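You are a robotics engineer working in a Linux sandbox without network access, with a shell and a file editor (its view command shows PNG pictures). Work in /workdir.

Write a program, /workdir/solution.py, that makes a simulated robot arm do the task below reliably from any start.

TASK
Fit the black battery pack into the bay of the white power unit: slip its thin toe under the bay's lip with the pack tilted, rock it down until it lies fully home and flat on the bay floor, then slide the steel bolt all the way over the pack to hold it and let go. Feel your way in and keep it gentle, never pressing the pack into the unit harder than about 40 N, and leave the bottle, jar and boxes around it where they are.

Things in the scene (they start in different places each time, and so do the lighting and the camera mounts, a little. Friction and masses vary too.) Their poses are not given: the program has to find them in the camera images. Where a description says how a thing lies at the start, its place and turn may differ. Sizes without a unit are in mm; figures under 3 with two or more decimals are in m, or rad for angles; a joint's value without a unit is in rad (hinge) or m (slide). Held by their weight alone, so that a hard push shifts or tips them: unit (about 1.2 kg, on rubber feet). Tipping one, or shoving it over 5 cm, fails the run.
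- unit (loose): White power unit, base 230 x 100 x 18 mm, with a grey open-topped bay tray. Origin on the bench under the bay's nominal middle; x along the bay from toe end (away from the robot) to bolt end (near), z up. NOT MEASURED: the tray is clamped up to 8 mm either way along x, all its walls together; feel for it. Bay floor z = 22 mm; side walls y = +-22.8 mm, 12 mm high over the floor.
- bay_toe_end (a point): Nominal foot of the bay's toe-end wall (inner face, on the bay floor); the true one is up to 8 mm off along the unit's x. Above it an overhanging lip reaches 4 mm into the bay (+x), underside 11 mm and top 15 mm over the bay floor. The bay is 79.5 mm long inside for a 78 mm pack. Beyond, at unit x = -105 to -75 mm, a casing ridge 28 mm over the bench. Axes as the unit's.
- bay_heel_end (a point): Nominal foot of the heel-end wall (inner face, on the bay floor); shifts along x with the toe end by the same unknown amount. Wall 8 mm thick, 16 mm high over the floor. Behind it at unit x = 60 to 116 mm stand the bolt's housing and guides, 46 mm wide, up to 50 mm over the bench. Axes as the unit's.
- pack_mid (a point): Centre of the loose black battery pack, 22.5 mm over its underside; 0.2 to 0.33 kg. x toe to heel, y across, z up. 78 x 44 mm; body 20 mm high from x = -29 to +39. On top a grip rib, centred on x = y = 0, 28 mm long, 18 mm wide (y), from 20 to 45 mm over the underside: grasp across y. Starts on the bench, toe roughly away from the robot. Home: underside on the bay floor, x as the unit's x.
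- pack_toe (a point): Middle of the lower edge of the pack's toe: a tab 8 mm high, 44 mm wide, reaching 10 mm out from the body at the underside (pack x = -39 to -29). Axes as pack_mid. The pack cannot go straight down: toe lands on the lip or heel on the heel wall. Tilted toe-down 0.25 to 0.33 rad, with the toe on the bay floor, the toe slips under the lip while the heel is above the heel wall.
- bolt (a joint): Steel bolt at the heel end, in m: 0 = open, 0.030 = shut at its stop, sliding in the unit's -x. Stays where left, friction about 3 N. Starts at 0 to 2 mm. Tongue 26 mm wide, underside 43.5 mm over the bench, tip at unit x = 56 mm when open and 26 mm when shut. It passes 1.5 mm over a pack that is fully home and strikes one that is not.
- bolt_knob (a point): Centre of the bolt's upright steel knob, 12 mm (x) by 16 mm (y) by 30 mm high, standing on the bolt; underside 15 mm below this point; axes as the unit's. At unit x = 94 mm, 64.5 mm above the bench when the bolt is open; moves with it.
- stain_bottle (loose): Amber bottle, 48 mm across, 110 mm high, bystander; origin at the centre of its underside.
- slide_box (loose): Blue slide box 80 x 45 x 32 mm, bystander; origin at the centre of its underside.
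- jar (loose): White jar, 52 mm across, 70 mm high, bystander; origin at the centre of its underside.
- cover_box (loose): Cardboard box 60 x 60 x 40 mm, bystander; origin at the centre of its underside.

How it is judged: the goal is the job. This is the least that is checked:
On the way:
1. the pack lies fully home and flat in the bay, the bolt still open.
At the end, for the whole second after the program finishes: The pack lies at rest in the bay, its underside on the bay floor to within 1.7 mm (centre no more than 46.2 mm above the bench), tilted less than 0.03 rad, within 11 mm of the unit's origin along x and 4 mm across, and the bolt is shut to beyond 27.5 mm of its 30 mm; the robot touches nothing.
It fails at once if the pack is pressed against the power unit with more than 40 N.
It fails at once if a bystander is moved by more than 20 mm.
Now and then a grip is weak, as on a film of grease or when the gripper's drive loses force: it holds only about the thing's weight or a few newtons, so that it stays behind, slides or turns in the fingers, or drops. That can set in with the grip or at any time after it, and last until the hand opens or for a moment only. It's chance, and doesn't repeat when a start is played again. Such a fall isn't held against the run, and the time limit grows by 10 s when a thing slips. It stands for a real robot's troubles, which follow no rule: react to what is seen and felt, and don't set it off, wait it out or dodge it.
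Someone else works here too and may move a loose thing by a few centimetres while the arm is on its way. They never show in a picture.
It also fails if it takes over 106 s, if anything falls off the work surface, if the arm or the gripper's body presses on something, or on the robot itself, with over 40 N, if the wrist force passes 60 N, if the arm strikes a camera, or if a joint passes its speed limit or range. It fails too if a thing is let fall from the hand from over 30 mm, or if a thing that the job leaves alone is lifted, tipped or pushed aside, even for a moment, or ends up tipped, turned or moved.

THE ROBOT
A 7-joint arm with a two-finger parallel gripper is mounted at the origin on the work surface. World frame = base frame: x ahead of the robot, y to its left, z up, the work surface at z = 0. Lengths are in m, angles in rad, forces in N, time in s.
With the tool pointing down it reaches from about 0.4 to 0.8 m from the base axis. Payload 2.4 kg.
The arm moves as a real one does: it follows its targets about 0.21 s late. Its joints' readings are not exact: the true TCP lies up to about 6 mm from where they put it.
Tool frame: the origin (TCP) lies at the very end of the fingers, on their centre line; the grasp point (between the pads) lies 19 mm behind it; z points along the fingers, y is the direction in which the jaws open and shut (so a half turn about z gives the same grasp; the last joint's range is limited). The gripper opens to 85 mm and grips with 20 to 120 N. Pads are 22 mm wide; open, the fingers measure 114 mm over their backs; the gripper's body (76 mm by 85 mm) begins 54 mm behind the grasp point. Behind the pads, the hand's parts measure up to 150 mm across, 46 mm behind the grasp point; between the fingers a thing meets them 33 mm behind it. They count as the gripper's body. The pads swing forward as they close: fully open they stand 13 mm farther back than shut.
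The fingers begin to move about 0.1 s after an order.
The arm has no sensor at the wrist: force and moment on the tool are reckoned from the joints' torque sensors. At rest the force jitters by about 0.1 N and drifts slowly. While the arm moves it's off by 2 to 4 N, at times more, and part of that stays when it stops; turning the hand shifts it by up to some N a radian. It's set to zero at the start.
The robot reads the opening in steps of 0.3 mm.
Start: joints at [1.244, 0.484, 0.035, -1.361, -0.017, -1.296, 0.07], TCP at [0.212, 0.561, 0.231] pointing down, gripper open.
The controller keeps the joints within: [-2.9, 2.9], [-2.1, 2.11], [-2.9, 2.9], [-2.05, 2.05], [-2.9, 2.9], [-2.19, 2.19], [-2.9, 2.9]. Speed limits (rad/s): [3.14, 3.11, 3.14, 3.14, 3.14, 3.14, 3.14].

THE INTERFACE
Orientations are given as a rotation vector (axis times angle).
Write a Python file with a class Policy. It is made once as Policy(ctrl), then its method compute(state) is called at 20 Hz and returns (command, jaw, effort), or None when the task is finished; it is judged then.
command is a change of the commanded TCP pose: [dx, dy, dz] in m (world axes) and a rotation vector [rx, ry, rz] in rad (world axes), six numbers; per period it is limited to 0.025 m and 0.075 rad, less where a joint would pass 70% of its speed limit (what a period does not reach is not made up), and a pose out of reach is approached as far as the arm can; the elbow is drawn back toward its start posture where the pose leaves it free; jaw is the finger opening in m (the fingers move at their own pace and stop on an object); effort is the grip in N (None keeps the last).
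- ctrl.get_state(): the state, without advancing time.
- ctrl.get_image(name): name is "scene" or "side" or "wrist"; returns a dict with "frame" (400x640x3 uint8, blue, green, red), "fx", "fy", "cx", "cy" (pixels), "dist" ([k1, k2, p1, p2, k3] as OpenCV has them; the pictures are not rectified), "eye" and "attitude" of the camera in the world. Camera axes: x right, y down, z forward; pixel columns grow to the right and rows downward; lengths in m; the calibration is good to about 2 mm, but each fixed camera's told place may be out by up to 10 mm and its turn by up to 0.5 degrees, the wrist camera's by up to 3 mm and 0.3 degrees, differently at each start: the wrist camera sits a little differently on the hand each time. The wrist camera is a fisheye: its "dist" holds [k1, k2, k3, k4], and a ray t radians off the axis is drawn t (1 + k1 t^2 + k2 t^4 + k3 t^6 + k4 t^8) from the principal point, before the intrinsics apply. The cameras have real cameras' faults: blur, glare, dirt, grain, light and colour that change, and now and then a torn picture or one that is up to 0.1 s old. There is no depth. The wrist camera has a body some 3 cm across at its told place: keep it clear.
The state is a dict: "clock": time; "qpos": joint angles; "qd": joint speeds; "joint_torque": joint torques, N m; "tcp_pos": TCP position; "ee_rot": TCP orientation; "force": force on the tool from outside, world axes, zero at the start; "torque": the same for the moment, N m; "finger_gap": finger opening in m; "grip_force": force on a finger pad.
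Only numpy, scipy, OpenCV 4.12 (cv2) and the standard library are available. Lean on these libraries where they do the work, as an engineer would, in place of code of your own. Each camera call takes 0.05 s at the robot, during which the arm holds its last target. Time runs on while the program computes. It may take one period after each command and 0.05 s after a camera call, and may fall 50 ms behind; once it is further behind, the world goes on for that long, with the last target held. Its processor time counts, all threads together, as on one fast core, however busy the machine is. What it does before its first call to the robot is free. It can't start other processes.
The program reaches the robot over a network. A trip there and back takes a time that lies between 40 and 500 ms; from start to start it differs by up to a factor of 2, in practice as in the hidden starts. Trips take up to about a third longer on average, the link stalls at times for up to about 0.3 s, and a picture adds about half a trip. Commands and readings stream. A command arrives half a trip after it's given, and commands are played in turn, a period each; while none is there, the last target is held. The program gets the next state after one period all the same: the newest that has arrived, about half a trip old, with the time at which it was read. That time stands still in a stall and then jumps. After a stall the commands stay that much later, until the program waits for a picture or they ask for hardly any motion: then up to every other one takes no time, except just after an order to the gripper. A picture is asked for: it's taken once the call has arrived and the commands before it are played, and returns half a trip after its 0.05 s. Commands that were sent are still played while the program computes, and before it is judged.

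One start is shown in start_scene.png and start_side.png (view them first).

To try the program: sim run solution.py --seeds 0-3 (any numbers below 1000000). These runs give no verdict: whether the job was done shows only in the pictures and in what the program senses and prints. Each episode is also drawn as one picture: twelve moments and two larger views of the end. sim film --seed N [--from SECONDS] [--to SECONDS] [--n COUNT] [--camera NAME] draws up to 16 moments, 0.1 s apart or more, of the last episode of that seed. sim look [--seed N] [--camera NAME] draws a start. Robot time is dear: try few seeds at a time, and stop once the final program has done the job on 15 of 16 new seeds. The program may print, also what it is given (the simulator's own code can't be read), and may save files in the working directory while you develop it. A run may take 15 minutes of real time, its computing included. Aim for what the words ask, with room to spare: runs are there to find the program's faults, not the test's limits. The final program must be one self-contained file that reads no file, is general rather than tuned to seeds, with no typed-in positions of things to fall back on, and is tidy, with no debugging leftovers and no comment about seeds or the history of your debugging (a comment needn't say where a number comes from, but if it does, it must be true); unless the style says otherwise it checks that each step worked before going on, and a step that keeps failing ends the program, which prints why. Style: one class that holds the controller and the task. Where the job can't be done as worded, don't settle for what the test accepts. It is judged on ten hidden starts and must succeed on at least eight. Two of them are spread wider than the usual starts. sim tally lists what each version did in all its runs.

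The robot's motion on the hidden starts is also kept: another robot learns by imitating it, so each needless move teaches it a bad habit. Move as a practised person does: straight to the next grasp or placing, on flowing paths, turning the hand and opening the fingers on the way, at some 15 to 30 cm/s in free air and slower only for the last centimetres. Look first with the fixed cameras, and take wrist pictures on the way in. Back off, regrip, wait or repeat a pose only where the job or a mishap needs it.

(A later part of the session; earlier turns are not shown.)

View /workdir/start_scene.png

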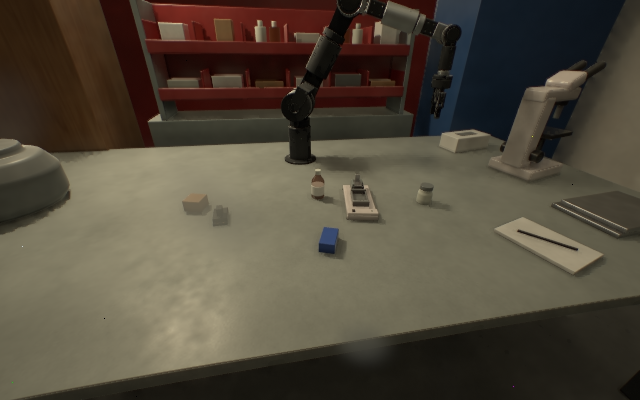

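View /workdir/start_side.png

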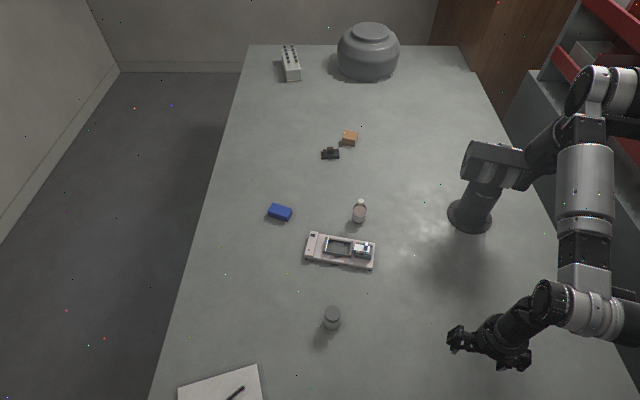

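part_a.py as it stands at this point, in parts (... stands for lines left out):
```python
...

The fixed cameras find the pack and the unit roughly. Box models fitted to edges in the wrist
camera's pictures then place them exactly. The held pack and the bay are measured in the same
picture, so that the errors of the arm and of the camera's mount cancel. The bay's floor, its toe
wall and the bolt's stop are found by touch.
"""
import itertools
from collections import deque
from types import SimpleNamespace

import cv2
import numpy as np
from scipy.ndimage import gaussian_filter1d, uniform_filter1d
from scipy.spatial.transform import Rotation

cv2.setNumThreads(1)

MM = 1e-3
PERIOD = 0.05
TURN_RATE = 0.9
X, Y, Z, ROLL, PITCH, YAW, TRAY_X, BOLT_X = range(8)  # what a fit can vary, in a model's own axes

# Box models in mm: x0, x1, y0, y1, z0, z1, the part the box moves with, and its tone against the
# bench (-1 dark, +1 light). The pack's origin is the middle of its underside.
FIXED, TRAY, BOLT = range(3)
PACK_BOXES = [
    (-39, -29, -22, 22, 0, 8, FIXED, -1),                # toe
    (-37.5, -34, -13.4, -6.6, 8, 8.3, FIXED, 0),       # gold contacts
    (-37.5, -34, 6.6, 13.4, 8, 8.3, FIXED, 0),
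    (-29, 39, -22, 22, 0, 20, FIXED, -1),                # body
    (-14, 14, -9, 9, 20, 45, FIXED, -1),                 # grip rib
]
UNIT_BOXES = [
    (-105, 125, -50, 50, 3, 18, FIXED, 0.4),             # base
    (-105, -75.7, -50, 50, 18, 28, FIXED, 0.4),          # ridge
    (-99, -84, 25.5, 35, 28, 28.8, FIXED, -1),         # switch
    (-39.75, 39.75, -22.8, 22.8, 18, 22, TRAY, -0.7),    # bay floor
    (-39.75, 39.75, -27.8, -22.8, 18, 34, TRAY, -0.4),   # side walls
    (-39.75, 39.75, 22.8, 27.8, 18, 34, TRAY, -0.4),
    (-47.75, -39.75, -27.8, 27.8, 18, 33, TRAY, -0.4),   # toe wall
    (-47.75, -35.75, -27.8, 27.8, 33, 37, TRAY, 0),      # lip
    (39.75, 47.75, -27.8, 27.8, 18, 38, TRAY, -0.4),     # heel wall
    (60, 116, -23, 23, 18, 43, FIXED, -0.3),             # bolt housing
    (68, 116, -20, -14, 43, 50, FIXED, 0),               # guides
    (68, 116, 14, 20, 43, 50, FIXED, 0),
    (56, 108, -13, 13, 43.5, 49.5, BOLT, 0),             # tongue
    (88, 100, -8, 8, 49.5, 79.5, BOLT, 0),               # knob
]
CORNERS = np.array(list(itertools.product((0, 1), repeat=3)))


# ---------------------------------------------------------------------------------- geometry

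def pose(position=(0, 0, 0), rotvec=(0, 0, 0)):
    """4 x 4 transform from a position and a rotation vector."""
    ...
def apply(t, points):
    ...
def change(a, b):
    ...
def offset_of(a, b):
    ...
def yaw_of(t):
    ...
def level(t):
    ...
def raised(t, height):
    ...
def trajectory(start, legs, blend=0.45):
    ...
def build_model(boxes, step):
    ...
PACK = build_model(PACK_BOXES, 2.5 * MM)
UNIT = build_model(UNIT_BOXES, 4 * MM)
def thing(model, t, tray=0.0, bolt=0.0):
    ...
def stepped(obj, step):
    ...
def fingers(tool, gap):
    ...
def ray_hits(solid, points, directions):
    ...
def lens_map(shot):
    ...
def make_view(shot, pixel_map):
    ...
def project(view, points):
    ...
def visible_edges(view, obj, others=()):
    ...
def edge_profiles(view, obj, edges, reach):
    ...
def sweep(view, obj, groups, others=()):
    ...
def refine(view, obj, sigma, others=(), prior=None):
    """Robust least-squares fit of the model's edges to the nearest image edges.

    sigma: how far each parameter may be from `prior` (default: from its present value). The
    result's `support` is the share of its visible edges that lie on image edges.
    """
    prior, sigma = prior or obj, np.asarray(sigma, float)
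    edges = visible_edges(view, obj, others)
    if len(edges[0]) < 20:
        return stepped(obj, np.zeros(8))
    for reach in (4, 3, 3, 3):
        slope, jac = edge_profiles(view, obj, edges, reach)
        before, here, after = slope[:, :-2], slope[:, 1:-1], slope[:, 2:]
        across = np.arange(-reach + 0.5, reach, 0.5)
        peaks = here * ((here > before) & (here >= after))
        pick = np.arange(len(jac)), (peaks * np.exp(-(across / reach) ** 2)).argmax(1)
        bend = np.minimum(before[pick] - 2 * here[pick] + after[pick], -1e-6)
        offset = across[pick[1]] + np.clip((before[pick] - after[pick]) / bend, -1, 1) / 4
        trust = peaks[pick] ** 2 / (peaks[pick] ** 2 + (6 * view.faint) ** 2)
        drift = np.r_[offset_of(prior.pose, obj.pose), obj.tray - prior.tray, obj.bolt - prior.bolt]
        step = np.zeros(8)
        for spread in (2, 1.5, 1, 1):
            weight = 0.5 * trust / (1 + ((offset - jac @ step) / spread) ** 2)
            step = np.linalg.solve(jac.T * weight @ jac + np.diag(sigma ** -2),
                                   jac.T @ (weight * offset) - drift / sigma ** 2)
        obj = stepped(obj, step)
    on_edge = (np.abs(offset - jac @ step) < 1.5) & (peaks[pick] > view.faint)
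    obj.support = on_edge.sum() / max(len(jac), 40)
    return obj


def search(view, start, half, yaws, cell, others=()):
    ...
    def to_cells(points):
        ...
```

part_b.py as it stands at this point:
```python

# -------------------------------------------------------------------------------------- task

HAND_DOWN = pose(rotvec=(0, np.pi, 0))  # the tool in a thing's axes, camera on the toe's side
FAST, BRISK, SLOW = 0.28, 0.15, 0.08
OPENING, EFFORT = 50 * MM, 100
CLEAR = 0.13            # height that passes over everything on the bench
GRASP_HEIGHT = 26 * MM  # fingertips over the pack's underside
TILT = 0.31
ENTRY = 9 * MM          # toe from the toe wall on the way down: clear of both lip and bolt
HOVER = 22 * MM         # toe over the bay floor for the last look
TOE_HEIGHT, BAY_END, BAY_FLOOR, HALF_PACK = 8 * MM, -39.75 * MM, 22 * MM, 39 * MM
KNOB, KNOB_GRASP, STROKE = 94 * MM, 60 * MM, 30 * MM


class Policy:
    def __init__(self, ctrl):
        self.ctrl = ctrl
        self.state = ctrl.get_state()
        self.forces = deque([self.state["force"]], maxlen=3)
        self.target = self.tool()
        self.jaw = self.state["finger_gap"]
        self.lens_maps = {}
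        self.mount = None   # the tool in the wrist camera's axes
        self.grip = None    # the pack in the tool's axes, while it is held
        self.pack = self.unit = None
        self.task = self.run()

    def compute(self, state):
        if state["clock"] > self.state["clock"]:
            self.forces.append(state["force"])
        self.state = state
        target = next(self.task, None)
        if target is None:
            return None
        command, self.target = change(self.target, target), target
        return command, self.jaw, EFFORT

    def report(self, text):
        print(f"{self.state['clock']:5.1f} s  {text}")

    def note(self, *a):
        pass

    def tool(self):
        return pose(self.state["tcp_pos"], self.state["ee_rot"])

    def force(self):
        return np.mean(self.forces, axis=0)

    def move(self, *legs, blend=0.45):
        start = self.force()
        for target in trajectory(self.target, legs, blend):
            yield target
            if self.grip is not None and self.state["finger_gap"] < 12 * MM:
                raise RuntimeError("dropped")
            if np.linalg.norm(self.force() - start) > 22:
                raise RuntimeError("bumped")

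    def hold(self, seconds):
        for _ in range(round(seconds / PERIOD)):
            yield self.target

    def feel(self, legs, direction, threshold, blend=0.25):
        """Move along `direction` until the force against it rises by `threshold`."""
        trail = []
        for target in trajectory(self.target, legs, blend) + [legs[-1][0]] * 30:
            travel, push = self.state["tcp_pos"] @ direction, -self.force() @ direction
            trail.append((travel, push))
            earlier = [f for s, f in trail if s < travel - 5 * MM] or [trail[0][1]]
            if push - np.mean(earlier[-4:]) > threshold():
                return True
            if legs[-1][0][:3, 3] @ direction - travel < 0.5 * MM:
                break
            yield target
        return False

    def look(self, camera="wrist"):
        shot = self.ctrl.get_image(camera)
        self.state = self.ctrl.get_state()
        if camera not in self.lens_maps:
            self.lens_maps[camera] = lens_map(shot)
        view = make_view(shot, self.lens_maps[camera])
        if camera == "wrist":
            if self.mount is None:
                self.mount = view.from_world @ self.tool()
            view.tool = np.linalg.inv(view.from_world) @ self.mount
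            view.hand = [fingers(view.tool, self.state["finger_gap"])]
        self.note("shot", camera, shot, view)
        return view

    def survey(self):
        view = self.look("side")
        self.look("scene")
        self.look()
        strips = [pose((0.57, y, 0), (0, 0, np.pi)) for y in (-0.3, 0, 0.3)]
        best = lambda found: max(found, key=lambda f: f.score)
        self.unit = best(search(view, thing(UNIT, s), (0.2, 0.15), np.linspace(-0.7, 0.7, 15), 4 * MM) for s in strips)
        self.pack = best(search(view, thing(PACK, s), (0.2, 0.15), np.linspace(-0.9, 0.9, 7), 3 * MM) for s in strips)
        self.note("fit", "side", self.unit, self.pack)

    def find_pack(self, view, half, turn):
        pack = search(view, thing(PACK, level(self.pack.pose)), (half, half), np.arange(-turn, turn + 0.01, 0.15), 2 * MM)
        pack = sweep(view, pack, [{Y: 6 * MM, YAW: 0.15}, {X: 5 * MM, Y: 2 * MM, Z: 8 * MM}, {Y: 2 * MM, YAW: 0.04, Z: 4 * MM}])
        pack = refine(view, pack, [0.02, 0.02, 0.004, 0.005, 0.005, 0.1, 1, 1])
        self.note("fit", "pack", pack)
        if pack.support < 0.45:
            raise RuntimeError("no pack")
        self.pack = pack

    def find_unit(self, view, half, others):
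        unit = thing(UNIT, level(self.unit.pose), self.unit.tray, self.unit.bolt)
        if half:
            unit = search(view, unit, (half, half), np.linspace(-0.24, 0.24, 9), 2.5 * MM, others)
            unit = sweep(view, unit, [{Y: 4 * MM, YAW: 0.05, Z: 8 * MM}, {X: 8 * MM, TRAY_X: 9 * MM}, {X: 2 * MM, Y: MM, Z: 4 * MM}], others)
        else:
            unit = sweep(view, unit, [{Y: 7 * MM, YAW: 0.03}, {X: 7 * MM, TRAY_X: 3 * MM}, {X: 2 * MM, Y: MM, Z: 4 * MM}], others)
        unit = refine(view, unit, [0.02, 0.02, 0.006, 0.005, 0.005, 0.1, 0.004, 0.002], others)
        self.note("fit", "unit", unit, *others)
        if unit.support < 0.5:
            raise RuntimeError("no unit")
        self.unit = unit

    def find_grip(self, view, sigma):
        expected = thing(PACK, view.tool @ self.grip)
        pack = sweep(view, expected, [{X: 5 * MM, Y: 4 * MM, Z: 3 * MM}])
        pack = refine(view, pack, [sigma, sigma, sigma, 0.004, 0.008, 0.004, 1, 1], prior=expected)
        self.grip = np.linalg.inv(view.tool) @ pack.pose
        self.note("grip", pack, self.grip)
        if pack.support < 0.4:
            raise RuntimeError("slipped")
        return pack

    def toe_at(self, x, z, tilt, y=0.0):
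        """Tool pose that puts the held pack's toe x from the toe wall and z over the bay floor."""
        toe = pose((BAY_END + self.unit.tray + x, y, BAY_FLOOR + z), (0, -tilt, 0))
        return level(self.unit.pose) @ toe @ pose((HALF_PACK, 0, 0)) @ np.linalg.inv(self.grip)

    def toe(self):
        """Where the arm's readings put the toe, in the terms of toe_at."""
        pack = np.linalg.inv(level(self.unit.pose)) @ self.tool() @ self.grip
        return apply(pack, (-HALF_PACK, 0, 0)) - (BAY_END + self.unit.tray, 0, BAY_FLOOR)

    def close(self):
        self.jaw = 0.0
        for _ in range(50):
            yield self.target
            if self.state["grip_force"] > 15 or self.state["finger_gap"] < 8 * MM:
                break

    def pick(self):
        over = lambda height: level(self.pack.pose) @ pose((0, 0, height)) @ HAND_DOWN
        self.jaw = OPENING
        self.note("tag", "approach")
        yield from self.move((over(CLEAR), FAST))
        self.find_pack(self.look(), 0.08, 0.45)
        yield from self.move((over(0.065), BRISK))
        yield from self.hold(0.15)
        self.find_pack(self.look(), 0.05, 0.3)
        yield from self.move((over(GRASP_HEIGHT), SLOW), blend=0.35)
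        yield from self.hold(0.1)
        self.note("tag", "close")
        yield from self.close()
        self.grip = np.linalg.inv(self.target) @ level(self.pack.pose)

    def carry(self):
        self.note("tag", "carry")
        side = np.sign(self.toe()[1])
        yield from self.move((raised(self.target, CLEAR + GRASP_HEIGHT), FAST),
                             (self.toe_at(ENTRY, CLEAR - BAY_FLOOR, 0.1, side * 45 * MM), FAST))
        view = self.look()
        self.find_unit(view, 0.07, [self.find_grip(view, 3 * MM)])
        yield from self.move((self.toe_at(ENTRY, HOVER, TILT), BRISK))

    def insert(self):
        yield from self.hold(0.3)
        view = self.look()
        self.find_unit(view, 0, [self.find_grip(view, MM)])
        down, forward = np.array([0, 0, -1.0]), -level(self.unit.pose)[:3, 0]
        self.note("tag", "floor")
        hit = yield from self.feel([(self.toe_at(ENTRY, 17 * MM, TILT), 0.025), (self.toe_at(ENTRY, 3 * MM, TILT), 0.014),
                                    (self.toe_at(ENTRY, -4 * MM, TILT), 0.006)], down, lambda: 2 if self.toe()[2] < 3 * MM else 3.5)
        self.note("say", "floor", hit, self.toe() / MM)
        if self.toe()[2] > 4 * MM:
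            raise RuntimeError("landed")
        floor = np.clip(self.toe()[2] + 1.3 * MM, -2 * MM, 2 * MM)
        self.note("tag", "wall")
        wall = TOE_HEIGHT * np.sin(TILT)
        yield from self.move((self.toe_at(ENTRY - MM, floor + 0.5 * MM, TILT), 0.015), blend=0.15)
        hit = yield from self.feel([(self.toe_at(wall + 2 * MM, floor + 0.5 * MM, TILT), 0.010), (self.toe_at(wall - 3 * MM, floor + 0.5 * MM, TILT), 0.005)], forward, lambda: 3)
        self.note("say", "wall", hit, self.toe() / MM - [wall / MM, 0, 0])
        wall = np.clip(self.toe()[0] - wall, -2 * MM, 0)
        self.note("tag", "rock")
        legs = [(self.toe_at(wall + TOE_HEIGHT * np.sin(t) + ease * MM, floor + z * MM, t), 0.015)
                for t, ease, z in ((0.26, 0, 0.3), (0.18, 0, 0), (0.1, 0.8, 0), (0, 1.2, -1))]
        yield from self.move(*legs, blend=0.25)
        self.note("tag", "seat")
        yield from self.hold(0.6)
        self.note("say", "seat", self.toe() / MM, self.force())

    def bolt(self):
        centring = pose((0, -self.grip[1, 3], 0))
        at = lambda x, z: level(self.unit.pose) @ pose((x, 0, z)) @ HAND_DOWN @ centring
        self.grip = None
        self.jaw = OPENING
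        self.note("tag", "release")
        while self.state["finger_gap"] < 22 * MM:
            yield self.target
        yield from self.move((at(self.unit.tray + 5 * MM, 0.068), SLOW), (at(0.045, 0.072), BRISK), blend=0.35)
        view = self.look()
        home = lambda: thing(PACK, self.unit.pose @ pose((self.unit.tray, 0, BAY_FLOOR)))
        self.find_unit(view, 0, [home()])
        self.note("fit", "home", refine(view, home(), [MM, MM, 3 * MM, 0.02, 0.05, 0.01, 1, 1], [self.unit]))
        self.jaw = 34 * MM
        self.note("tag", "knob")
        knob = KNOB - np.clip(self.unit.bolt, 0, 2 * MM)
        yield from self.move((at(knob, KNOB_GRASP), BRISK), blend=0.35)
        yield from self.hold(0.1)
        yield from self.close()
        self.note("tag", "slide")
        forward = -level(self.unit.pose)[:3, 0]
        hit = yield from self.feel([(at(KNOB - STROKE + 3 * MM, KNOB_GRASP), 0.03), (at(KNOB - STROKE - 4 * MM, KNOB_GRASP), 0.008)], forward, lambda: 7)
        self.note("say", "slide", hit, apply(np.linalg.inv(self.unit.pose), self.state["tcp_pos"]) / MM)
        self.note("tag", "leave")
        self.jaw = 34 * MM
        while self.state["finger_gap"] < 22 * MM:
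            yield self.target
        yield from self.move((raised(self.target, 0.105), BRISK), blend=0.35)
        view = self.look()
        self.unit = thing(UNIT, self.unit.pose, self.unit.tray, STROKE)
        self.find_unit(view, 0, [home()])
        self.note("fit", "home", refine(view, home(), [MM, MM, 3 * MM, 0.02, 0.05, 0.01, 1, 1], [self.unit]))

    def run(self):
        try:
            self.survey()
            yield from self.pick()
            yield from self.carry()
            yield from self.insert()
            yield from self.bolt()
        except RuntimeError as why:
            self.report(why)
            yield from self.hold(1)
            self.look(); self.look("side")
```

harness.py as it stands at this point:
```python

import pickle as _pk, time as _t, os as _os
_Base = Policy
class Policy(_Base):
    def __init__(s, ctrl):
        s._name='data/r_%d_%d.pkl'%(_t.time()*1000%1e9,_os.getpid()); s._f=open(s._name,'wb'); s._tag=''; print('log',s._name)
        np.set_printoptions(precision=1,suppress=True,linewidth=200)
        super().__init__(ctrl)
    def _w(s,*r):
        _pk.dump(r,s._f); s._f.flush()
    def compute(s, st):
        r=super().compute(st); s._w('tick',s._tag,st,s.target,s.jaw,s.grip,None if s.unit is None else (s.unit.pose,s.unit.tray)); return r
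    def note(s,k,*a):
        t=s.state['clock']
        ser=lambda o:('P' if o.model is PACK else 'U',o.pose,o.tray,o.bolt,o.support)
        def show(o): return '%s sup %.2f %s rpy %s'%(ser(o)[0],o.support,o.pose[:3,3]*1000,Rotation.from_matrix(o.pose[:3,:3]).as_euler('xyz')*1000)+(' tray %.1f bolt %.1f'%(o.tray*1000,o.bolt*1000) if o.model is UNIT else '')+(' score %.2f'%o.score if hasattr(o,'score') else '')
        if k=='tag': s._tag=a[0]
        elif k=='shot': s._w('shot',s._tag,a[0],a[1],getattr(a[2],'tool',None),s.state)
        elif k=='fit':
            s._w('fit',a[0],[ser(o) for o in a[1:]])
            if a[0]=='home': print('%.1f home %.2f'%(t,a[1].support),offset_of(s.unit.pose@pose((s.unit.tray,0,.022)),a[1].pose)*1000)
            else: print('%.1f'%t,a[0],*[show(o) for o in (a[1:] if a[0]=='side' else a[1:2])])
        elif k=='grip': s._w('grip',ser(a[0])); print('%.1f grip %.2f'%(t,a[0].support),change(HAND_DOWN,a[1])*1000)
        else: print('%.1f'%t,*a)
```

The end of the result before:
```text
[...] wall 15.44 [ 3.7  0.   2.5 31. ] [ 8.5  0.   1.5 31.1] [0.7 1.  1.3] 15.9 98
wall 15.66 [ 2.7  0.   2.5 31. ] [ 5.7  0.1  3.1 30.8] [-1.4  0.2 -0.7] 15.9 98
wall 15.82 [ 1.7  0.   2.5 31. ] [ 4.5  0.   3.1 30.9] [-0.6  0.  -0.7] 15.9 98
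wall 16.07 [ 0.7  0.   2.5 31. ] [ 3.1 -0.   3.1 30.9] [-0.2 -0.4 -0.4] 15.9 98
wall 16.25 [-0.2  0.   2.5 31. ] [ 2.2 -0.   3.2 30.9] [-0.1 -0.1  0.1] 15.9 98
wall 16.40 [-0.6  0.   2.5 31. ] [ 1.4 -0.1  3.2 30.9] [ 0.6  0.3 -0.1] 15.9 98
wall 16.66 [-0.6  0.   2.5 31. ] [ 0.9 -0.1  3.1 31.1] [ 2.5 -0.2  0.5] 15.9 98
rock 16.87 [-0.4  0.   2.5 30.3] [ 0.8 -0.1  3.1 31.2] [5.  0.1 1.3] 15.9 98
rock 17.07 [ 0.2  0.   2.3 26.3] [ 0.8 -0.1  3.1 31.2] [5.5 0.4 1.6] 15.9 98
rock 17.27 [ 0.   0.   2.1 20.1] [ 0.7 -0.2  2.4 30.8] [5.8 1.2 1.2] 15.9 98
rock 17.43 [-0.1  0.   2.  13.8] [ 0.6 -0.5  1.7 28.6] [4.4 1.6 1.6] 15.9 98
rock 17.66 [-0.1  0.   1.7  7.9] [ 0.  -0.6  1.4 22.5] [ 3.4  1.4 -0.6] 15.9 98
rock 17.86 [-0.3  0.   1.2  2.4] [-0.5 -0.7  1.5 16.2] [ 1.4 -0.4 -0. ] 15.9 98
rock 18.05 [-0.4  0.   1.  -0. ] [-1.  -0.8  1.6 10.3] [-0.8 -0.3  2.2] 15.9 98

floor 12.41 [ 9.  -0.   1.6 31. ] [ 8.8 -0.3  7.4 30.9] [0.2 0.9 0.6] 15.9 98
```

```bash
cd /workdir; python3 - <<'E'
s=open('part_a.py').read()
s=s.replace("""    obj.support = on_edge.sum() / max(len(jac), 40)
""","""    obj.support = on_edge.sum() / max(len(jac), 40)
""")
s=s.replace("TURN_RATE = 0.9\n","TURN_RATE = 0.9  # rad/s\n")
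open('part_a.py','w').write(s)
E
cat > part_b.py <<'E'

def seated(unit, x=0.75 * MM, z=0.0, tilt=0.0, y=0.0):
    """Pose of a pack with its toe x from the bay's toe wall and z over the bay's floor."""
    toe = pose((BAY_END + unit.tray + x, y, BAY_FLOOR + z), (0, -tilt, 0))
    return level(unit.pose) @ toe @ pose((HALF_PACK, 0, 0))


def locate_roughly(views, model, yaws, cell):
    """Search the arm's whole reach in one fixed view, and let the other one vote as well."""
    strips = [pose((0.57, y, 0), (0, 0, np.pi)) for y in (-0.33, -0.11, 0.11, 0.33)]
    found = [search(views[0], thing(model, strip), (0.22, 0.11), yaws, cell) for strip in strips]
    for match in found:
        match.score += search(views[1], match, (0.04, 0.04), (-0.1, 0, 0.1), cell).score
    return max(found, key=lambda match: match.score)


def fit_pack(view, start, half, yaws, others=(), lying_flat=True):
    """The pack within `half` of the pose `start`."""
    pack = search(view, thing(PACK, start), (half, half), yaws, 2 * MM)
    groups = [{Y: 6 * MM, YAW: 0.15}, {X: 5 * MM, Y: 2 * MM, Z: 8 * MM},
              {Y: 2 * MM, YAW: 0.04, Z: 4 * MM}]
    if not lying_flat:
        groups += [{Y: 4 * MM, ROLL: 0.2}, {X: 4 * MM, PITCH: 0.15, Z: 8 * MM}]
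    lean = 0.005 if lying_flat else 0.05
    pack = sweep(view, pack, groups, others)
    return refine(view, pack, [0.02, 0.02, 4 * MM, lean, lean, 0.1, 1, 1], others)


def fit_unit(view, unit, others, half=0.0, slides=()):
    """The unit within `half` of where it was last seen; `slides` names the parts free to move."""
    unit = thing(UNIT, level(unit.pose), unit.tray, unit.bolt)
    if half:
        unit = search(view, unit, (half, half), np.linspace(-0.24, 0.24, 9), 2.5 * MM, others)
    along = {X: 8 * MM, TRAY_X: 9 * MM} if TRAY_X in slides else {X: 8 * MM}
    groups = [{Y: 5 * MM, YAW: 0.04, Z: 6 * MM}, along, {X: 2 * MM, Y: MM, Z: 4 * MM}]
    if BOLT_X in slides:
        groups.append({BOLT_X: 6 * MM})
    freedom = [4 * MM if slide in slides else 0.01 * MM for slide in (TRAY_X, BOLT_X)]
    unit = sweep(view, unit, groups, others)
    return refine(view, unit, [0.02, 0.02, 6 * MM, 0.005, 0.005, 0.1, *freedom], others)


def fit_held_pack(view, grip, sigma):
    """The pack in the fingers: near `grip` if it fits there, else wherever it has slipped to."""
    def fit(start, groups, place, lean):
        start = thing(PACK, view.tool @ start)
        return refine(view, sweep(view, start, groups), [place] * 3 + [0.004, lean, 0.004, 1, 1],
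                      prior=start)

    pack = fit(grip, [{X: 5 * MM, Y: 4 * MM, Z: 3 * MM}], sigma, 0.008)
    if pack.support > HELD_SUPPORT + 0.1:
        return pack
    groups = [{X: 10 * MM, Z: 12 * MM}, {X: 3 * MM, PITCH: 0.07, Z: 4 * MM}]
    pivot = pose((0, 0, -10 * MM))
    turned = [fit(pivot @ pose(rotvec=(0, pitch, 0)) @ np.linalg.inv(pivot) @ grip, groups, 0.02, 0.1)
              for pitch in np.linspace(-0.48, 0.48, 9)]
    slipped = max(turned, key=lambda candidate: candidate.support)
    return slipped if slipped.support > pack.support + 0.12 else pack


# -------------------------------------------------------------------------------------- task

class Policy:
    """The task as a chain of steps.

    A step is a generator of tool targets, one per period, that returns the step to follow. One
    whose check fails raises RuntimeError(reason, step that puts it right).
    """

    def __init__(self, ctrl):
        self.ctrl = ctrl
        self.state = ctrl.get_state()
        self.forces = deque([self.state["force"]], maxlen=3)
        self.target = self.tool()
        self.jaw, self.effort = self.state["finger_gap"], PACK_EFFORT
        self.lens_maps = {}
        self.mount = None            # the tool in the wrist camera's axes
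        self.centring = np.eye(4)    # undoes the sideways error of the wrist camera's told place
        self.grip = None             # the pack in the tool's axes, while it is held
        self.pack = self.unit = None
        self.task = self.run()

    def compute(self, state):
        if state["clock"] > self.state["clock"]:
            self.forces.append(state["force"])
        self.state = state
        target = next(self.task, None)
        if target is None:
            return None
        command, self.target = change(self.target, target), target
        return command, self.jaw, self.effort

    def run(self):
        step, failures = self.survey, Counter()
        while step:
            try:
                step = yield from step()
            except RuntimeError as setback:
                reason, remedy = setback.args
                failures[step] += 1
                if remedy is None or failures[step] >= ATTEMPTS:
                    self.report(f"giving up: {reason}")
                    return
                self.report(f"setback: {reason}")
                step = remedy
        self.report("the pack is home and the bolt is shut")

    def report(self, text):
        print(f"{self.state['clock']:5.1f} s  {text}")

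    # Sensing

    def tool(self):
        return pose(self.state["tcp_pos"], self.state["ee_rot"])

    def look(self, camera="wrist"):
        shot = self.ctrl.get_image(camera)
        self.state = self.ctrl.get_state()
        if camera not in self.lens_maps:
            self.lens_maps[camera] = lens_map(shot)
        view = make_view(shot, self.lens_maps[camera])
        if camera == "wrist":
            if self.mount is None:
                self.mount = view.from_world @ self.tool()
            view.tool = np.linalg.inv(view.from_world) @ self.mount
            view.hand = [fingers(view.tool @ np.linalg.inv(self.centring), self.state["finger_gap"])]
        return view

    def observe(self, fit, least_support):
        """Fit a thing in a wrist picture, or in a second one if the first is spoilt; else None."""
        for _ in range(2):
            found = fit(self.look())
            if found.support >= least_support:
                return found
        return None

    def observe_bay(self, half, sigma):
        """Measure the held pack and the unit in one picture."""
        for _ in range(2):
            view = self.look()
            self.check_held()
            pack = fit_held_pack(view, self.grip, sigma)
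            unit = fit_unit(view, self.unit, [pack], half, [TRAY_X])
            if pack.support >= HELD_SUPPORT and unit.support >= UNIT_SUPPORT:
                break
            half = max(half, 0.05)
        if unit.support < UNIT_SUPPORT:
            raise RuntimeError("the unit is not where it was seen", self.relocate_unit)
        self.unit = unit
        if pack.support >= HELD_SUPPORT:
            self.grip = np.linalg.inv(view.tool) @ pack.pose
        slip = offset_of(self.grip, GOOD_GRIP)
        return (pack.support >= HELD_SUPPORT and abs(slip[PITCH]) < 0.12
                and np.linalg.norm(slip[:3]) < 10 * MM)

    def check_held(self):
        if self.grip is not None and self.state["finger_gap"] < EMPTY_GAP:
            self.pack = thing(PACK, self.tool() @ self.grip)
            self.grip = None
            raise RuntimeError("the pack has left the fingers", self.retrieve)

    def toe_at(self, x, z, tilt, y=0.0):
        """Tool pose that puts the held pack's toe x from the toe wall and z over the bay floor."""
        return seated(self.unit, x, z, tilt, y) @ np.linalg.inv(self.grip)

    def toe(self):
        """Where the arm's readings put the held pack's toe, as x, y, z of `toe_at`, and its tilt."""
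        pack = np.linalg.inv(seated(self.unit, -HALF_PACK)) @ self.tool() @ self.grip
        return (*apply(pack, (-HALF_PACK, 0, 0)), np.arcsin(pack[2, 0]))

    def hand_at(self, t, x, z):
        """Tool pose with the fingertips at x, z in the axes t of a thing."""
        return t @ pose((x, 0, z)) @ HAND_DOWN @ self.centring

    # Motion

    def move(self, *legs, blend=0.45):
        for target in trajectory(self.target, legs, blend):
            yield target
            self.check_held()

    def hold(self, seconds):
        for _ in range(round(seconds / PERIOD)):
            yield self.target

    def feel(self, legs, direction, short_of_end, lead=5 * MM):
        """Follow the legs until something resists along `direction`; says whether it did.

        Contact is expected from `short_of_end` before the path's end on. The readings come late,
        so the force is bounded by how far the target may run ahead of the measured position: by
        `lead` before that stretch, and by less on it.
        """
        path = deque(trajectory(self.target, legs, 0.25))
        end = path[-1][:3, 3] @ direction
        trail, waited = [], 0
        while waited < 2 / PERIOD:
            self.check_held()
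            travel = self.state["tcp_pos"] @ direction
            push = -np.mean(self.forces, axis=0) @ direction
            trail.append((travel, push))
            earlier = [f for s, f in trail if s < travel - 4 * MM] or [trail[0][1]]
            near = max(travel, end - short_of_end)
            if push - np.mean(earlier[-4:]) > (TOUCH if near == travel else KNOCK):
                return True
            if end - travel < 0.8 * MM:
                return False
            if path and path[0][:3, 3] @ direction < min(travel + lead, near + 2.5 * MM):
                waited = 0
                yield path.popleft()
            else:
                waited += 1
                yield self.target
        return True

    def close_fingers(self, effort):
        """Says whether the fingers closed on something."""
        self.jaw, self.effort = 0.0, effort
        for _ in range(round(2.5 / PERIOD)):
            yield self.target
            gap = self.state["finger_gap"]
            if gap < EMPTY_GAP or (gap < FREE_GAP and self.state["grip_force"] > effort / 3):
                break
        return EMPTY_GAP < gap < FREE_GAP

    def open_fingers(self, opening):
        self.jaw, self.grip = opening, None
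        for _ in range(round(2 / PERIOD)):
            if self.state["finger_gap"] > FREE_GAP:
                break
            yield self.target

    def fly_over(self, goal):
        """To a pose above everything on the bench, not cutting in too close to the arm's base."""
        legs = []
        if self.target[2, 3] < goal[2, 3]:
            legs.append((raised(self.target, goal[2, 3]), FAST))
        half_way = change(self.target, goal) / 2
        middle = raised(self.target, goal[2, 3])[:3, 3] / 2 + goal[:3, 3] / 2
        radius = np.hypot(*middle[:2])
        if radius < NEAREST < min(np.hypot(*self.target[:2, 3]), np.hypot(*goal[:2, 3])) + 0.03:
            middle[:2] *= NEAREST / radius
            legs.append((pose(middle, half_way[3:]) @ pose(-self.target[:3, 3]) @ self.target, FAST))
        yield from self.move(*legs, (goal, FAST))

    # The steps of the job

    def survey(self):
        """Find the unit and the pack with the fixed cameras."""
        views = self.look("side"), self.look("scene")
        self.look()
        self.unit = locate_roughly(views, UNIT, np.linspace(-0.7, 0.7, 15), 4 * MM)
        self.pack = locate_roughly(views, PACK, np.linspace(-1.0, 1.0, 9), 3 * MM)
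        yield self.target
        if self.unit.score < 0.6 or self.pack.score < 0.9:
            raise RuntimeError("the fixed cameras do not show both pack and unit", self.survey)
        return self.approach

    def approach(self):
        """Bring the open hand over the pack, and see where it really is."""
        self.jaw = PACK_OPENING
        yield from self.fly_over(self.hand_at(self.pack.pose, 0, CLEAR))
        yaws = np.linspace(-0.6, 0.6, 9)
        pack = self.observe(lambda view: fit_pack(view, self.pack.pose, 0.08, yaws), PACK_SUPPORT)
        if pack is None:
            raise RuntimeError("the pack is not where it was seen", self.retrieve)
        self.pack = pack
        return self.grasp

    def grasp(self):
        """Come down along the pack's own axis, look once more and take it by the rib."""
        flat = not self.on_unit(self.pack)
        square = level if flat else np.array
        others = () if flat else [self.unit]
        yield from self.move((self.hand_at(square(self.pack.pose), 0, 65 * MM), BRISK))
        yield from self.hold(0.15)
        start = square(self.pack.pose)
        pack = self.observe(lambda view: fit_pack(view, start, 0.05, (-0.3, -0.15, 0, 0.15, 0.3),
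                                                  others, flat), PACK_SUPPORT)
        if pack is None:
            raise RuntimeError("the pack is not under the hand", self.retrieve)
        self.pack = thing(PACK, square(pack.pose))
        legs = [(self.hand_at(self.pack.pose, 0, GRASP_HEIGHT), SLOW)]
        if np.linalg.norm(offset_of(start, self.pack.pose)[:2]) > 6 * MM:
            legs.insert(0, (self.hand_at(self.pack.pose, 0, 60 * MM), SLOW))
        yield from self.move(*legs, blend=0.35)
        yield from self.hold(0.1)
        if not (yield from self.close_fingers(PACK_EFFORT)):
            raise RuntimeError("the fingers missed the rib", self.retrieve)
        self.grip = np.linalg.inv(self.target) @ self.pack.pose
        return self.carry if flat else self.back_out

    def carry(self):
        """Carry the pack to the unit, look at the bay from beside it, and tilt on the way down."""
        side = np.clip(self.toe()[Y], -ASIDE, ASIDE)
        yield from self.fly_over(self.toe_at(ENTRY, CLEAR - BAY_FLOOR, 0.1, side))
        sound = self.observe_bay(0.07, 3 * MM)
        self.centring = pose((0, -self.grip[1, 3], 0))
        legs = [(self.toe_at(ENTRY, HOVER, TILT), BRISK)]
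        x, y, z, _ = self.toe()
        if abs(y) > ASIDE + 15 * MM or abs(x - ENTRY) > 30 * MM:
            legs.insert(0, (self.toe_at(ENTRY, z, 0.1, np.clip(y, -ASIDE, ASIDE)), BRISK))
        if not sound:
            yield from self.move(*legs[:-1], (self.toe_at(ENTRY, HOVER + 15 * MM, TILT), BRISK))
            raise RuntimeError("the pack has slipped in the fingers", self.set_down)
        yield from self.move(*legs)
        return self.insert

    def insert(self):
        """Toe down to the floor, forward under the lip to the wall, then rock the heel in."""
        for _ in range(3):
            yield from self.hold(0.3)
            if not self.observe_bay(0, MM):
                raise RuntimeError("the pack has slipped in the fingers", self.set_down)
            x, y, z, tilt = self.toe()
            if np.hypot(x - ENTRY, y) < 6 * MM and z > HOVER - 5 * MM:
                break
            yield from self.move((self.toe_at(ENTRY, HOVER, TILT), SLOW))
        forward = -level(self.unit.pose)[:3, 0]

        legs = [(self.toe_at(ENTRY, 17 * MM, TILT), 0.015), (self.toe_at(ENTRY, -7 * MM, TILT), 0.010)]
        touched = yield from self.feel(legs, DOWN, 9.5 * MM, 6 * MM)
        floor = self.toe()[Z]
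        if floor > 6 * MM:
            raise RuntimeError("the toe came down on the bay's rim", self.back_out)
        if not touched:
            raise RuntimeError("the pack gives way in the fingers", self.regrip)

        def against_wall(x, z, tilt):  # the toe's upper edge leads when the pack is tilted
            return self.toe_at(x + TOE_HEIGHT * np.sin(tilt), floor + z, tilt)

        yield from self.move((self.toe_at(ENTRY, floor + 0.6 * MM, TILT), 0.03), blend=0.15)
        touched = yield from self.feel([(against_wall(-6 * MM, 0.6 * MM, TILT), 0.008)], forward, 7 * MM)
        if not touched:
            raise RuntimeError("the pack gives way in the fingers", self.regrip)
        wall = min(self.toe()[X] - TOE_HEIGHT * np.sin(TILT), 0)

        legs = [(against_wall(wall + ease * MM, z * MM, tilt), 0.008) for ease, z, tilt in
                ((0, 0.5, 0.26), (0.2, 0.3, 0.18), (1.2, 0, 0.1), (1.8, 0, 0), (1.8, -5, 0))]
        touched = yield from self.feel(legs, DOWN, 6.5 * MM, 4 * MM)
        _, _, z, tilt = self.toe()
        if z + HALF_PACK * np.sin(tilt) > floor + 3.5 * MM:
            raise RuntimeError("the heel does not go down into the bay", self.back_out)
        return self.release

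    def release(self):
        """Let go, and see on the way to the bolt that the pack lies home."""
        yield from self.open_fingers(PACK_OPENING)
        unit = level(self.unit.pose)
        yield from self.move((self.hand_at(unit, self.unit.tray + 5 * MM, 68 * MM), SLOW),
                             (self.hand_at(unit, 45 * MM, 72 * MM), BRISK), blend=0.35)
        if not self.observe_home():
            raise RuntimeError("the pack does not lie home", self.retrieve)
        return self.shut_bolt

    def observe_home(self):
        """Update the unit and its bolt; says whether the pack lies home rather than propped up."""
        for _ in range(2):
            view = self.look()
            unit = fit_unit(view, self.unit, [thing(PACK, seated(self.unit))], slides=[BOLT_X])
            if unit.support < UNIT_SUPPORT:
                continue
            self.unit = unit
            self.pack = thing(PACK, seated(unit))
            home, *propped = (
                refine(view, sweep(view, thing(PACK, start), [{X: span, Y: MM}], [unit]),
                       [MM, MM, MM, 0.01, 0.01, 0.01, 1, 1], [unit]).support
                for start, span in ((seated(unit), MM), (seated(unit, 8 * MM, 0, 0.22), 6 * MM),
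                                    (seated(unit, 2 * MM, 15 * MM, -0.19), 3 * MM)))
            self.note("say", "home %.2f" % home, np.array(propped) * 100)
            if home > max(0.4, *propped):
                return True
        return False

    def shut_bolt(self):
        """Slide the bolt by its knob until it meets its stop, let go and see that it is shut."""
        yield from self.slide_bolt(STROKE)
        if not self.observe_home():
            raise RuntimeError("the pack does not lie home", self.reopen_bolt)
        if self.unit.bolt < STROKE - 6 * MM and self.bolt_blocked:
            raise RuntimeError("the bolt strikes the pack", self.reopen_bolt)
        if self.unit.bolt < STROKE - 2 * MM:
            raise RuntimeError("the bolt is not fully shut", self.shut_bolt)

    def slide_bolt(self, goal):
        unit, start = level(self.unit.pose), np.clip(self.unit.bolt, 0, STROKE)
        way = 1 if goal else -1
        self.jaw = KNOB_OPENING
        yield from self.move((self.hand_at(unit, KNOB - start, KNOB_HEIGHT), BRISK), blend=0.35)
        yield from self.hold(0.1)
        gripped = yield from self.close_fingers(KNOB_EFFORT)
        taken_at = self.state["tcp_pos"]
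        self.bolt_blocked = False
        if gripped:
            # The pads swing forward as they squeeze; rising a little keeps them off the bolt.
            legs = [(self.hand_at(unit, KNOB - x, KNOB_HEIGHT + 0.8 * MM), 0.025)
                    for x in (start + way * 2 * MM, goal + way * 6 * MM)]
            self.bolt_blocked = yield from self.feel(legs, -way * unit[:3, 0], 8 * MM, 14 * MM)
        slid = (taken_at - self.state["tcp_pos"]) @ unit[:3, 0]
        self.note("say", "slid", self.bolt_blocked, "%.1f" % (slid / MM))
        self.unit = thing(UNIT, unit, self.unit.tray, np.clip(start + slid, 0, STROKE))
        yield from self.move((self.hand_at(unit, KNOB - start - slid, KNOB_HEIGHT + 0.8 * MM), SLOW), blend=0.15)
        yield from self.open_fingers(KNOB_OPENING)
        yield from self.move((self.hand_at(unit, KNOB - STROKE, 105 * MM), BRISK), blend=0.35)

    # The steps that put a mishap right

    def on_unit(self, pack):
        x, y, _ = apply(np.linalg.inv(self.unit.pose), pack.pose[:3, 3])
        return abs(x) < 0.13 and abs(y) < 0.06

    def back_out(self):
        """Draw the held pack's toe out from under the lip and lift it for another try."""
        x, y, z, tilt = self.toe()
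        legs = []
        if z < 10 * MM and x < ENTRY:
            x = max(x, TOE_HEIGHT * np.sin(TILT))
            legs = [(self.toe_at(x, z + 0.8 * MM, TILT, y), 0.02),
                    (self.toe_at(ENTRY, z + 0.8 * MM, TILT, y), 0.02)]
            x, tilt = ENTRY, TILT
        if np.hypot(x - ENTRY, y) > 15 * MM or abs(offset_of(self.unit.pose, self.tool() @ self.grip)[YAW]) > 0.2:
            return self.carry
        yield from self.move(*legs, (self.toe_at(x, max(z, HOVER), tilt, y), 0.04),
                             (self.toe_at(ENTRY, HOVER, TILT), SLOW), blend=0.25)
        return self.insert

    def set_down(self):
        """Lower a badly held pack until it rests in the mouth of the bay."""
        yield from self.feel([(self.toe_at(ENTRY, HOVER, TILT), 0.03),
                              (self.toe_at(ENTRY, 0, TILT), 0.012)], DOWN, 2 * MM, 6 * MM)
        return self.regrip

    def regrip(self):
        """Let go of the pack where it rests, to take it afresh."""
        self.pack = thing(PACK, self.tool() @ self.grip)
        yield from self.open_fingers(PACK_OPENING)
        return self.retrieve

    def retrieve(self):
        """Find the pack again, on the bench or on the unit, however it is turned."""
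        yield from self.open_fingers(PACK_OPENING)
        for place in (lambda: self.pack, self.find_pack_afresh):
            spot = level(place().pose)
            spot[2, 3] = 0
            yield from self.fly_over(self.hand_at(spot, 0, CLEAR + 0.01))
            yield from self.hold(0.2)
            pack = self.observe(lambda view: self.fit_stray_pack(view, spot), PACK_SUPPORT + 0.1)
            if pack:
                self.pack = pack
                return self.grasp
        raise RuntimeError("the pack is nowhere to be seen with its rib up", self.retrieve)

    def find_pack_afresh(self):
        views = self.look("side"), self.look("scene")
        return locate_roughly(views, PACK, np.linspace(-np.pi / 2, np.pi / 2, 13), 3 * MM)

    def fit_stray_pack(self, view, spot):
        yaws = np.linspace(-np.pi, np.pi, 36, endpoint=False)
        rough = search(view, thing(PACK, spot), (0.11, 0.11), yaws, 3 * MM).pose
        if np.linalg.norm(offset_of(self.unit.pose, rough)[:2]) < 0.15:
            unit = fit_unit(view, self.unit, [thing(PACK, rough)], 0.04, [TRAY_X])
            if unit.support >= UNIT_SUPPORT:
                self.unit = unit
        turns = np.array([-0.15, 0, 0.15, np.pi - 0.15, np.pi, np.pi + 0.15])
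        found = [fit_pack(view, rough, 0.01, turns[:3]), fit_pack(view, rough, 0.01, turns[3:])]
        found = [pack for pack in found if not self.on_unit(pack)]
        if self.on_unit(thing(PACK, rough)) or not found:
            for height, tilt in ((22, 0), (31, 0.22), (30, -0.19), (38, 0)):
                start = pose((0, 0, height * MM)) @ rough
                for half_turn in (0, np.pi):
                    turned = start @ pose(rotvec=(0, 0, half_turn)) @ pose(rotvec=(0, -tilt, 0))
                    found.append(fit_pack(view, turned, 0.03, turns[:3], [self.unit], False))
        return max(found, key=lambda pack: pack.support)

    def relocate_unit(self):
        yield from self.move((raised(self.target, CLEAR + GRASP_HEIGHT), BRISK))
        views = self.look("scene"), self.look("side")
        self.unit = locate_roughly(views, UNIT, np.linspace(-0.7, 0.7, 15), 4 * MM)
        return self.carry

    def reopen_bolt(self):
        yield from self.slide_bolt(0)
        return self.retrieve
E
python3 - <<'E'
s=open('part_a.py').read()
s=s.replace("from collections import deque","from collections import Counter, deque")
s=s.replace("""CORNERS = np.array""","""BAY_END, BAY_FLOOR = -39.75 * MM, 22 * MM
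HALF_PACK, TOE_HEIGHT = 39 * MM, 8 * MM
KNOB, STROKE = 94 * MM, 30 * MM

FAST, BRISK, SLOW = 0.28, 0.16, 0.08  # m/s
TURN_RATE = 0.9                       # rad/s
CLEAR = 0.13                          # height that passes over everything on the bench
NEAREST = 0.43                        # paths bend to stay this far from the arm's base
GRASP_HEIGHT = 26 * MM                # fingertips over the pack's underside
KNOB_HEIGHT = 60 * MM                 # fingertips over the bench
PACK_OPENING, KNOB_OPENING = 50 * MM, 34 * MM
PACK_EFFORT, KNOB_EFFORT = 100, 40    # N
EMPTY_GAP, FREE_GAP = 9 * MM, 22 * MM  # fingers on the rib or the knob stand between these
TILT = 0.31
ASIDE = 45 * MM                       # held this far to one side, the pack leaves the bay in view
HOVER = 22 * MM                       # toe over the bay floor for the last look
ENTRY = 9 * MM                        # toe from the toe wall on the way down: clear of lip and bolt
TOUCH, KNOCK = 2.5, 5.0               # N that count as contact where it is expected, and elsewhere
PACK_SUPPORT, HELD_SUPPORT, UNIT_SUPPORT = 0.5, 0.45, 0.42  # least support of a fit to be trusted
ATTEMPTS = 4

DOWN = np.array([0, 0, -1.0])
HAND_DOWN = np.diag([-1.0, 1, -1, 1])  # the tool in a thing's axes, the camera on the toe's side
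GOOD_GRIP = HAND_DOWN + np.outer([0, 0, GRASP_HEIGHT, 0], [0, 0, 0, 1])
CORNERS = np.array""").replace("TURN_RATE = 0.9  # rad/s\n","")
open('part_a.py','w').write(s)
E
sed -i '/^A.TURN_RATE/d' dbg.py
cat > harness.py <<'E'

import pickle as _pk, time as _t, os as _os, sys as _sys
_Base = Policy; _P=[None]
_ser=lambda o:('P' if o.model is PACK else 'U',o.pose,o.tray,o.bolt,o.support)
def _show(o): return '%s sup %.2f %s rpy %s'%(_ser(o)[0],o.support,o.pose[:3,3]*1000,Rotation.from_matrix(o.pose[:3,:3]).as_euler('xyz')*1000)+(' tray %.1f bolt %.1f'%(o.tray*1000,o.bolt*1000) if o.model is UNIT else '')+(' score %.2f'%o.score if hasattr(o,'score') else '')
def _wrap(name):
    f=globals()[name]
    def g(*a,**k):
        o=f(*a,**k); s=_P[0]; s._w('fit',name,[_ser(o)])
        if name=='fit_held_pack': s._say('held %.2f'%o.support,change(HAND_DOWN,np.linalg.inv(a[0].tool)@o.pose)*1000)
        else: s._say(_show(o))
        return o
    globals()[name]=g
for _n in ('locate_roughly','fit_pack','fit_unit','fit_held_pack'): _wrap(_n)
class Policy(_Base):
    def __init__(s, ctrl):
        _P[0]=s; s._name='data/r_%d_%d.pkl'%(_t.time()%1e6,_os.getpid()); s._f=open(s._name,'wb'); s._tag=''; print('log',s._name)
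        np.set_printoptions(precision=1,suppress=True,linewidth=200)
        super().__init__(ctrl)
    def _w(s,*r):
        _pk.dump(r,s._f); s._f.flush()
    def _say(s,*a):
        s._w('say',s.state['clock'],s._tag,' '.join(map(str,a)))
    def report(s,t):
        s._say('##',t); super().report(t)
    def compute(s, st):
        r=super().compute(st); s._w('tick',s._tag,st,s.target,s.jaw,s.grip,None if s.unit is None else (s.unit.pose,s.unit.tray)); return r
    def look(s,camera='wrist'):
        real=s.ctrl
        class C:
            def get_image(_,n): _.shot=real.get_image(n); return _.shot
            def get_state(_): return real.get_state()
        s.ctrl=c=C(); v=super().look(camera); s.ctrl=real
        s._w('shot',s._tag,camera,c.shot,getattr(v,'tool',None),s.state); return v
    def feel(s,*a,**k):
        r=yield from super().feel(*a,**k)
        s._say('feel',r,np.array(s.toe())*1000 if s.grip is not None else ''); return r
    def note(s,k,*a): s._say(*a)
def _tagged(n):
    f=getattr(_Base,n)
    def g(s): s._tag=n; return (yield from f(s))
    setattr(Policy,n,g)
for _n in 'survey approach grasp carry insert release shut_bolt back_out set_down regrip retrieve relocate_unit reopen_bolt'.split():
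    if hasattr(_Base,_n): _tagged(_n)
E
python3 - <<'E'
s=open('rep.py').read()
s=s.replace("    else:\n        fs=[]","""    elif sys.argv[1]=='s':
        for f in sys.argv[2:]:
            print(f)
            for r in load(f):
                if r[0]=='say': print('  %.1f'%r[1],*r[2:])
    else:
        fs=[]""")
open('rep.py','w').write(s)
E
mkdir -p old; mv data/r_* old/; cat part_a.py part_b.py harness.py > dev.py; sim run dev.py --seeds 4-7 | grep -v picture; python3 rep.py s data/r_*
```

```text
seed 4: ran (30.66 s, 0.74 s of it while the program computed)
  peaks (forces smoothed over 0.04 s; joint_speed as a share of its limit): {'wrist_N': 8.88, 'joint_speed': 0.2}
  printed:
    log data/r_220287_16410.pkl
     29.2 s  the pack is home and the bolt is shut
seed 5: ran (26.07 s, 0.73 s of it while the program computed)
  peaks (forces smoothed over 0.04 s; joint_speed as a share of its limit): {'wrist_N': 14.8, 'joint_speed': 0.27}
  printed:
    log data/r_220287_16413.pkl
     24.6 s  the pack is home and the bolt is shut
seed 6: ran (17.77 s, 1.36 s of it while the program computed)
  peaks (forces smoothed over 0.04 s; joint_speed as a share of its limit): {'wrist_N': 0.73, 'joint_speed': 0.2}
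  printed:
    log data/r_220287_16414.pkl
      7.0 s  setback: the pack is not under the hand
     10.1 s  setback: the pack is not under the hand
     13.2 s  setback: the pack is not under the hand
     16.4 s  giving up: the pack is not under the hand
seed 7: ran (30.83 s, 0.78 s of it while the program computed)
  peaks (forces smoothed over 0.04 s; joint_speed as a share of its limit): {'wrist_N': 12.72, 'joint_speed': 0.17}
  printed:
    log data/r_220287_16415.pkl
     29.4 s  the pack is home and the bolt is shut
4 run
data/r_220287_16410.pkl
  0.7 survey U sup 0.00 [582. 226.   0.] rpy [   0.     0.  2941.6] tray 0.0 bolt 0.0 score 1.35
  0.7 survey P sup 0.00 [ 570. -237.    0.] rpy [   0.     0.  2891.6] score 1.89
  5.2 approach P sup 0.93 [ 569.9 -240.5   -3.8] rpy [  -0.6   -0.8 3005.4]
  6.6 grasp P sup 0.93 [ 568.9 -239.6   -6. ] rpy [  -3.9    1.9 3024.8]
  10.8 carry held 0.78 [ 0.8  0.5 25.4  0.5  5.9 -1.1]
  10.8 carry U sup 0.84 [584.  229.8  -7.9] rpy [   1.3   -0.8 2914.3] tray 1.8 bolt -0.0
  12.5 insert held 0.66 [ 1.   0.5 25.8  0.4  5.2 -1.6]
  12.5 insert U sup 0.91 [583.3 227.5  -5.6] rpy [   0.4    0.7 2895. ] tray 1.7 bolt -0.0
  15.2 insert feel True [  8.9  -0.1   1.1 308.9]
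  17.0 insert feel True [  1.7  -0.1   2.3 311.6]
  22.1 insert feel True [-0.8  0.1  1.7 -6.6]
  23.6 release U sup 0.67 [584.5 227.8  -5.7] rpy [   3.8    2.5 2894.6] tray 1.7 bolt 1.3
  23.6 release home 0.64 [38.5 30. ]
  27.8 shut_bolt feel False 
  27.8 shut_bolt slid False 33.3
  29.2 shut_bolt U sup 0.72 [587.2 227.2  -4.7] rpy [   6.6    3.3 2898.1] tray 1.7 bolt 31.5
  29.2 shut_bolt home 0.40 [36.  37.1]
  29.2 shut_bolt ## the pack is home and the bolt is shut
data/r_220287_16413.pkl
  0.7 survey U sup 0.00 [ 442. -266.    0.] rpy [   0.     0.  3041.6] tray 0.0 bolt 0.0 score 1.22
  0.7 survey P sup 0.00 [462. 200.   0.] rpy [   0.     0.  2641.6] score 1.92
  4.0 approach P sup 0.85 [460.4 201.1  -0.3] rpy [  -1.8    1.2 2621.2]
  5.2 grasp P sup 0.80 [459.6 202.1  -3. ] rpy [  -3.4    2.5 2625.9]
  9.5 carry held 0.84 [-0.8  1.3 28.3  0.8 -0.2 -0.4]
  9.5 carry U sup 0.76 [ 448.1 -271.1   -4.9] rpy [  -3.3    0.5 2997.5] tray 9.7 bolt 0.0
  11.1 insert held 0.69 [-0.5  1.4 28.1  2.1  3.  -1.9]
  11.1 insert U sup 0.89 [ 446.3 -269.9   -6. ] rpy [  -0.1   -0.2 3013.4] tray 6.6 bolt 0.0
  13.7 insert feel True [  9.    0.    1.9 309.4]
  15.2 insert feel True [  4.   -0.    3.1 313.1]
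  17.8 insert feel True [ 0.9 -0.   2.7  4.8]
  19.1 release U sup 0.71 [ 446. -270.   -5.] rpy [   0.5    0.5 3015.2] tray 6.6 bolt 3.8
  19.1 release home 0.60 [49.2 31.7]
  23.0 shut_bolt feel False 
  23.0 shut_bolt slid False 30.7
  24.4 shut_bolt U sup 0.70 [ 446.5 -270.    -4.2] rpy [   3.1    3.  3016.3] tray 6.6 bolt 33.0
  24.4 shut_bolt home 0.40 [37.9 35.6]
  24.6 shut_bolt U sup 0.71 [ 446.2 -270.    -4.7] rpy [   1.8    0.8 3015.8] tray 6.6 bolt 33.6
  24.6 shut_bolt home 0.52 [42.3 34. ]
  24.6 shut_bolt ## the pack is home and the bolt is shut
data/r_220287_16414.pkl
  0.8 survey U sup 0.00 [554. 182.   0.] rpy [   0.     0.  3041.6] tray 0.0 bolt 0.0 score 1.20
  0.8 survey P sup 0.00 [ 549. -188.    0.] rpy [   0.     0.  3141.6] score 1.66
  5.3 approach P sup 0.81 [ 548.1 -190.     2.2] rpy [   -0.4     0.5 -3106.9]
  6.7 grasp P sup 0.46 [ 553.7 -189.3    1.1] rpy [    0.6     0.1 -3087.6]
  7.0 grasp P sup 0.50 [ 557.1 -192.8   15.1] rpy [   -1.      1.  -3097.3]
  7.0 grasp ## setback: the pack is not under the hand
  8.2 retrieve P sup 0.57 [ 547.4 -189.5    0.4] rpy [ 0.4  0.7 57.9]
  8.2 retrieve P sup 0.86 [ 547.6 -189.4   -0.1] rpy [   -0.2    -0.  -3084.4]
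  9.8 grasp P sup 0.49 [ 561.3 -191.6   12.1] rpy [   -0.     -0.1 -3097.7]
  10.1 grasp P sup 0.38 [ 555.8 -189.9    4.1] rpy [   -0.3     0.  -3087.7]
  10.1 grasp ## setback: the pack is not under the hand
  11.4 retrieve P sup 0.87 [ 547.7 -189.5    0.6] rpy [   -0.2     0.  -3082.8]
  11.4 retrieve P sup 0.46 [ 554.8 -191.4   10.4] rpy [ 0.  -0.3 -5.1]
  12.9 grasp P sup 0.43 [ 556.7 -190.1    5.4] rpy [   -0.3     0.2 -3090.1]
  13.2 grasp P sup 0.39 [ 555.8 -190.1    5. ] rpy [   -0.1     0.5 -3089.5]
  13.2 grasp ## setback: the pack is not under the hand
  14.4 retrieve P sup 0.85 [ 547.7 -189.5    0.4] rpy [   -0.2    -0.3 -3082.4]
  14.4 retrieve P sup 0.44 [ 554.7 -191.4   10.5] rpy [-0.  -0.3 -4.4]
  16.1 grasp P sup 0.38 [ 564.2 -191.4   12.4] rpy [   -0.4    -0.1 -3090.5]
  16.4 grasp P sup 0.36 [ 556.4 -189.9    4.4] rpy [   -0.4     0.1 -3087.8]
  16.4 grasp ## giving up: the pack is not under the hand
data/r_220287_16415.pkl
  0.9 survey U sup 0.00 [ 562. -222.    0.] rpy [   0.     0.  3041.6] tray 0.0 bolt 0.0 score 1.35
  0.9 survey P sup 0.00 [510.  92.   0.] rpy [   0.     0.  3141.6] score 1.91
  4.3 approach P sup 0.77 [508.5  90.7   1.2] rpy [   0.8   -0.2 3099.6]
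  5.6 grasp P sup 0.79 [507.8  91.2  -0.4] rpy [  -1.3   -0.5 3117.4]
  9.4 carry held 0.83 [-0.9 -0.3 28.9  1.3  2.  -0.5]
  9.4 carry U sup 0.72 [ 563.2 -226.4   -2.7] rpy [  -3.9    2.8 2966.6] tray 1.1 bolt -0.0
  11.1 insert held 0.81 [-0.5 -0.  28.5  2.   7.  -1.8]
  11.1 insert U sup 0.93 [ 561.7 -225.4   -2.7] rpy [  -1.6    2.3 2980.4] tray 0.5 bolt -0.0
  14.7 insert feel True [  9.   -0.    1.4 309.4]
  16.9 insert feel True [  1.7  -0.    2.6 311.7]
  21.8 insert feel True [-0.4 -0.2  1.7 -6. ]
  23.4 release U sup 0.63 [ 562.3 -225.3   -2. ] rpy [  -3.     0.5 2984.6] tray 0.5 bolt 2.2
  23.4 release home 0.53 [31.2 25. ]
  27.9 shut_bolt feel False 
  27.9 shut_bolt slid False 32.5
  29.4 shut_bolt U sup 0.67 [ 565.2 -225.4   -1.9] rpy [  -4.9    3.9 2986.2] tray 0.5 bolt 29.9
  29.4 shut_bolt home 0.49 [32.6 33. ]
  29.4 shut_bolt ## the pack is home and the bolt is shut
```

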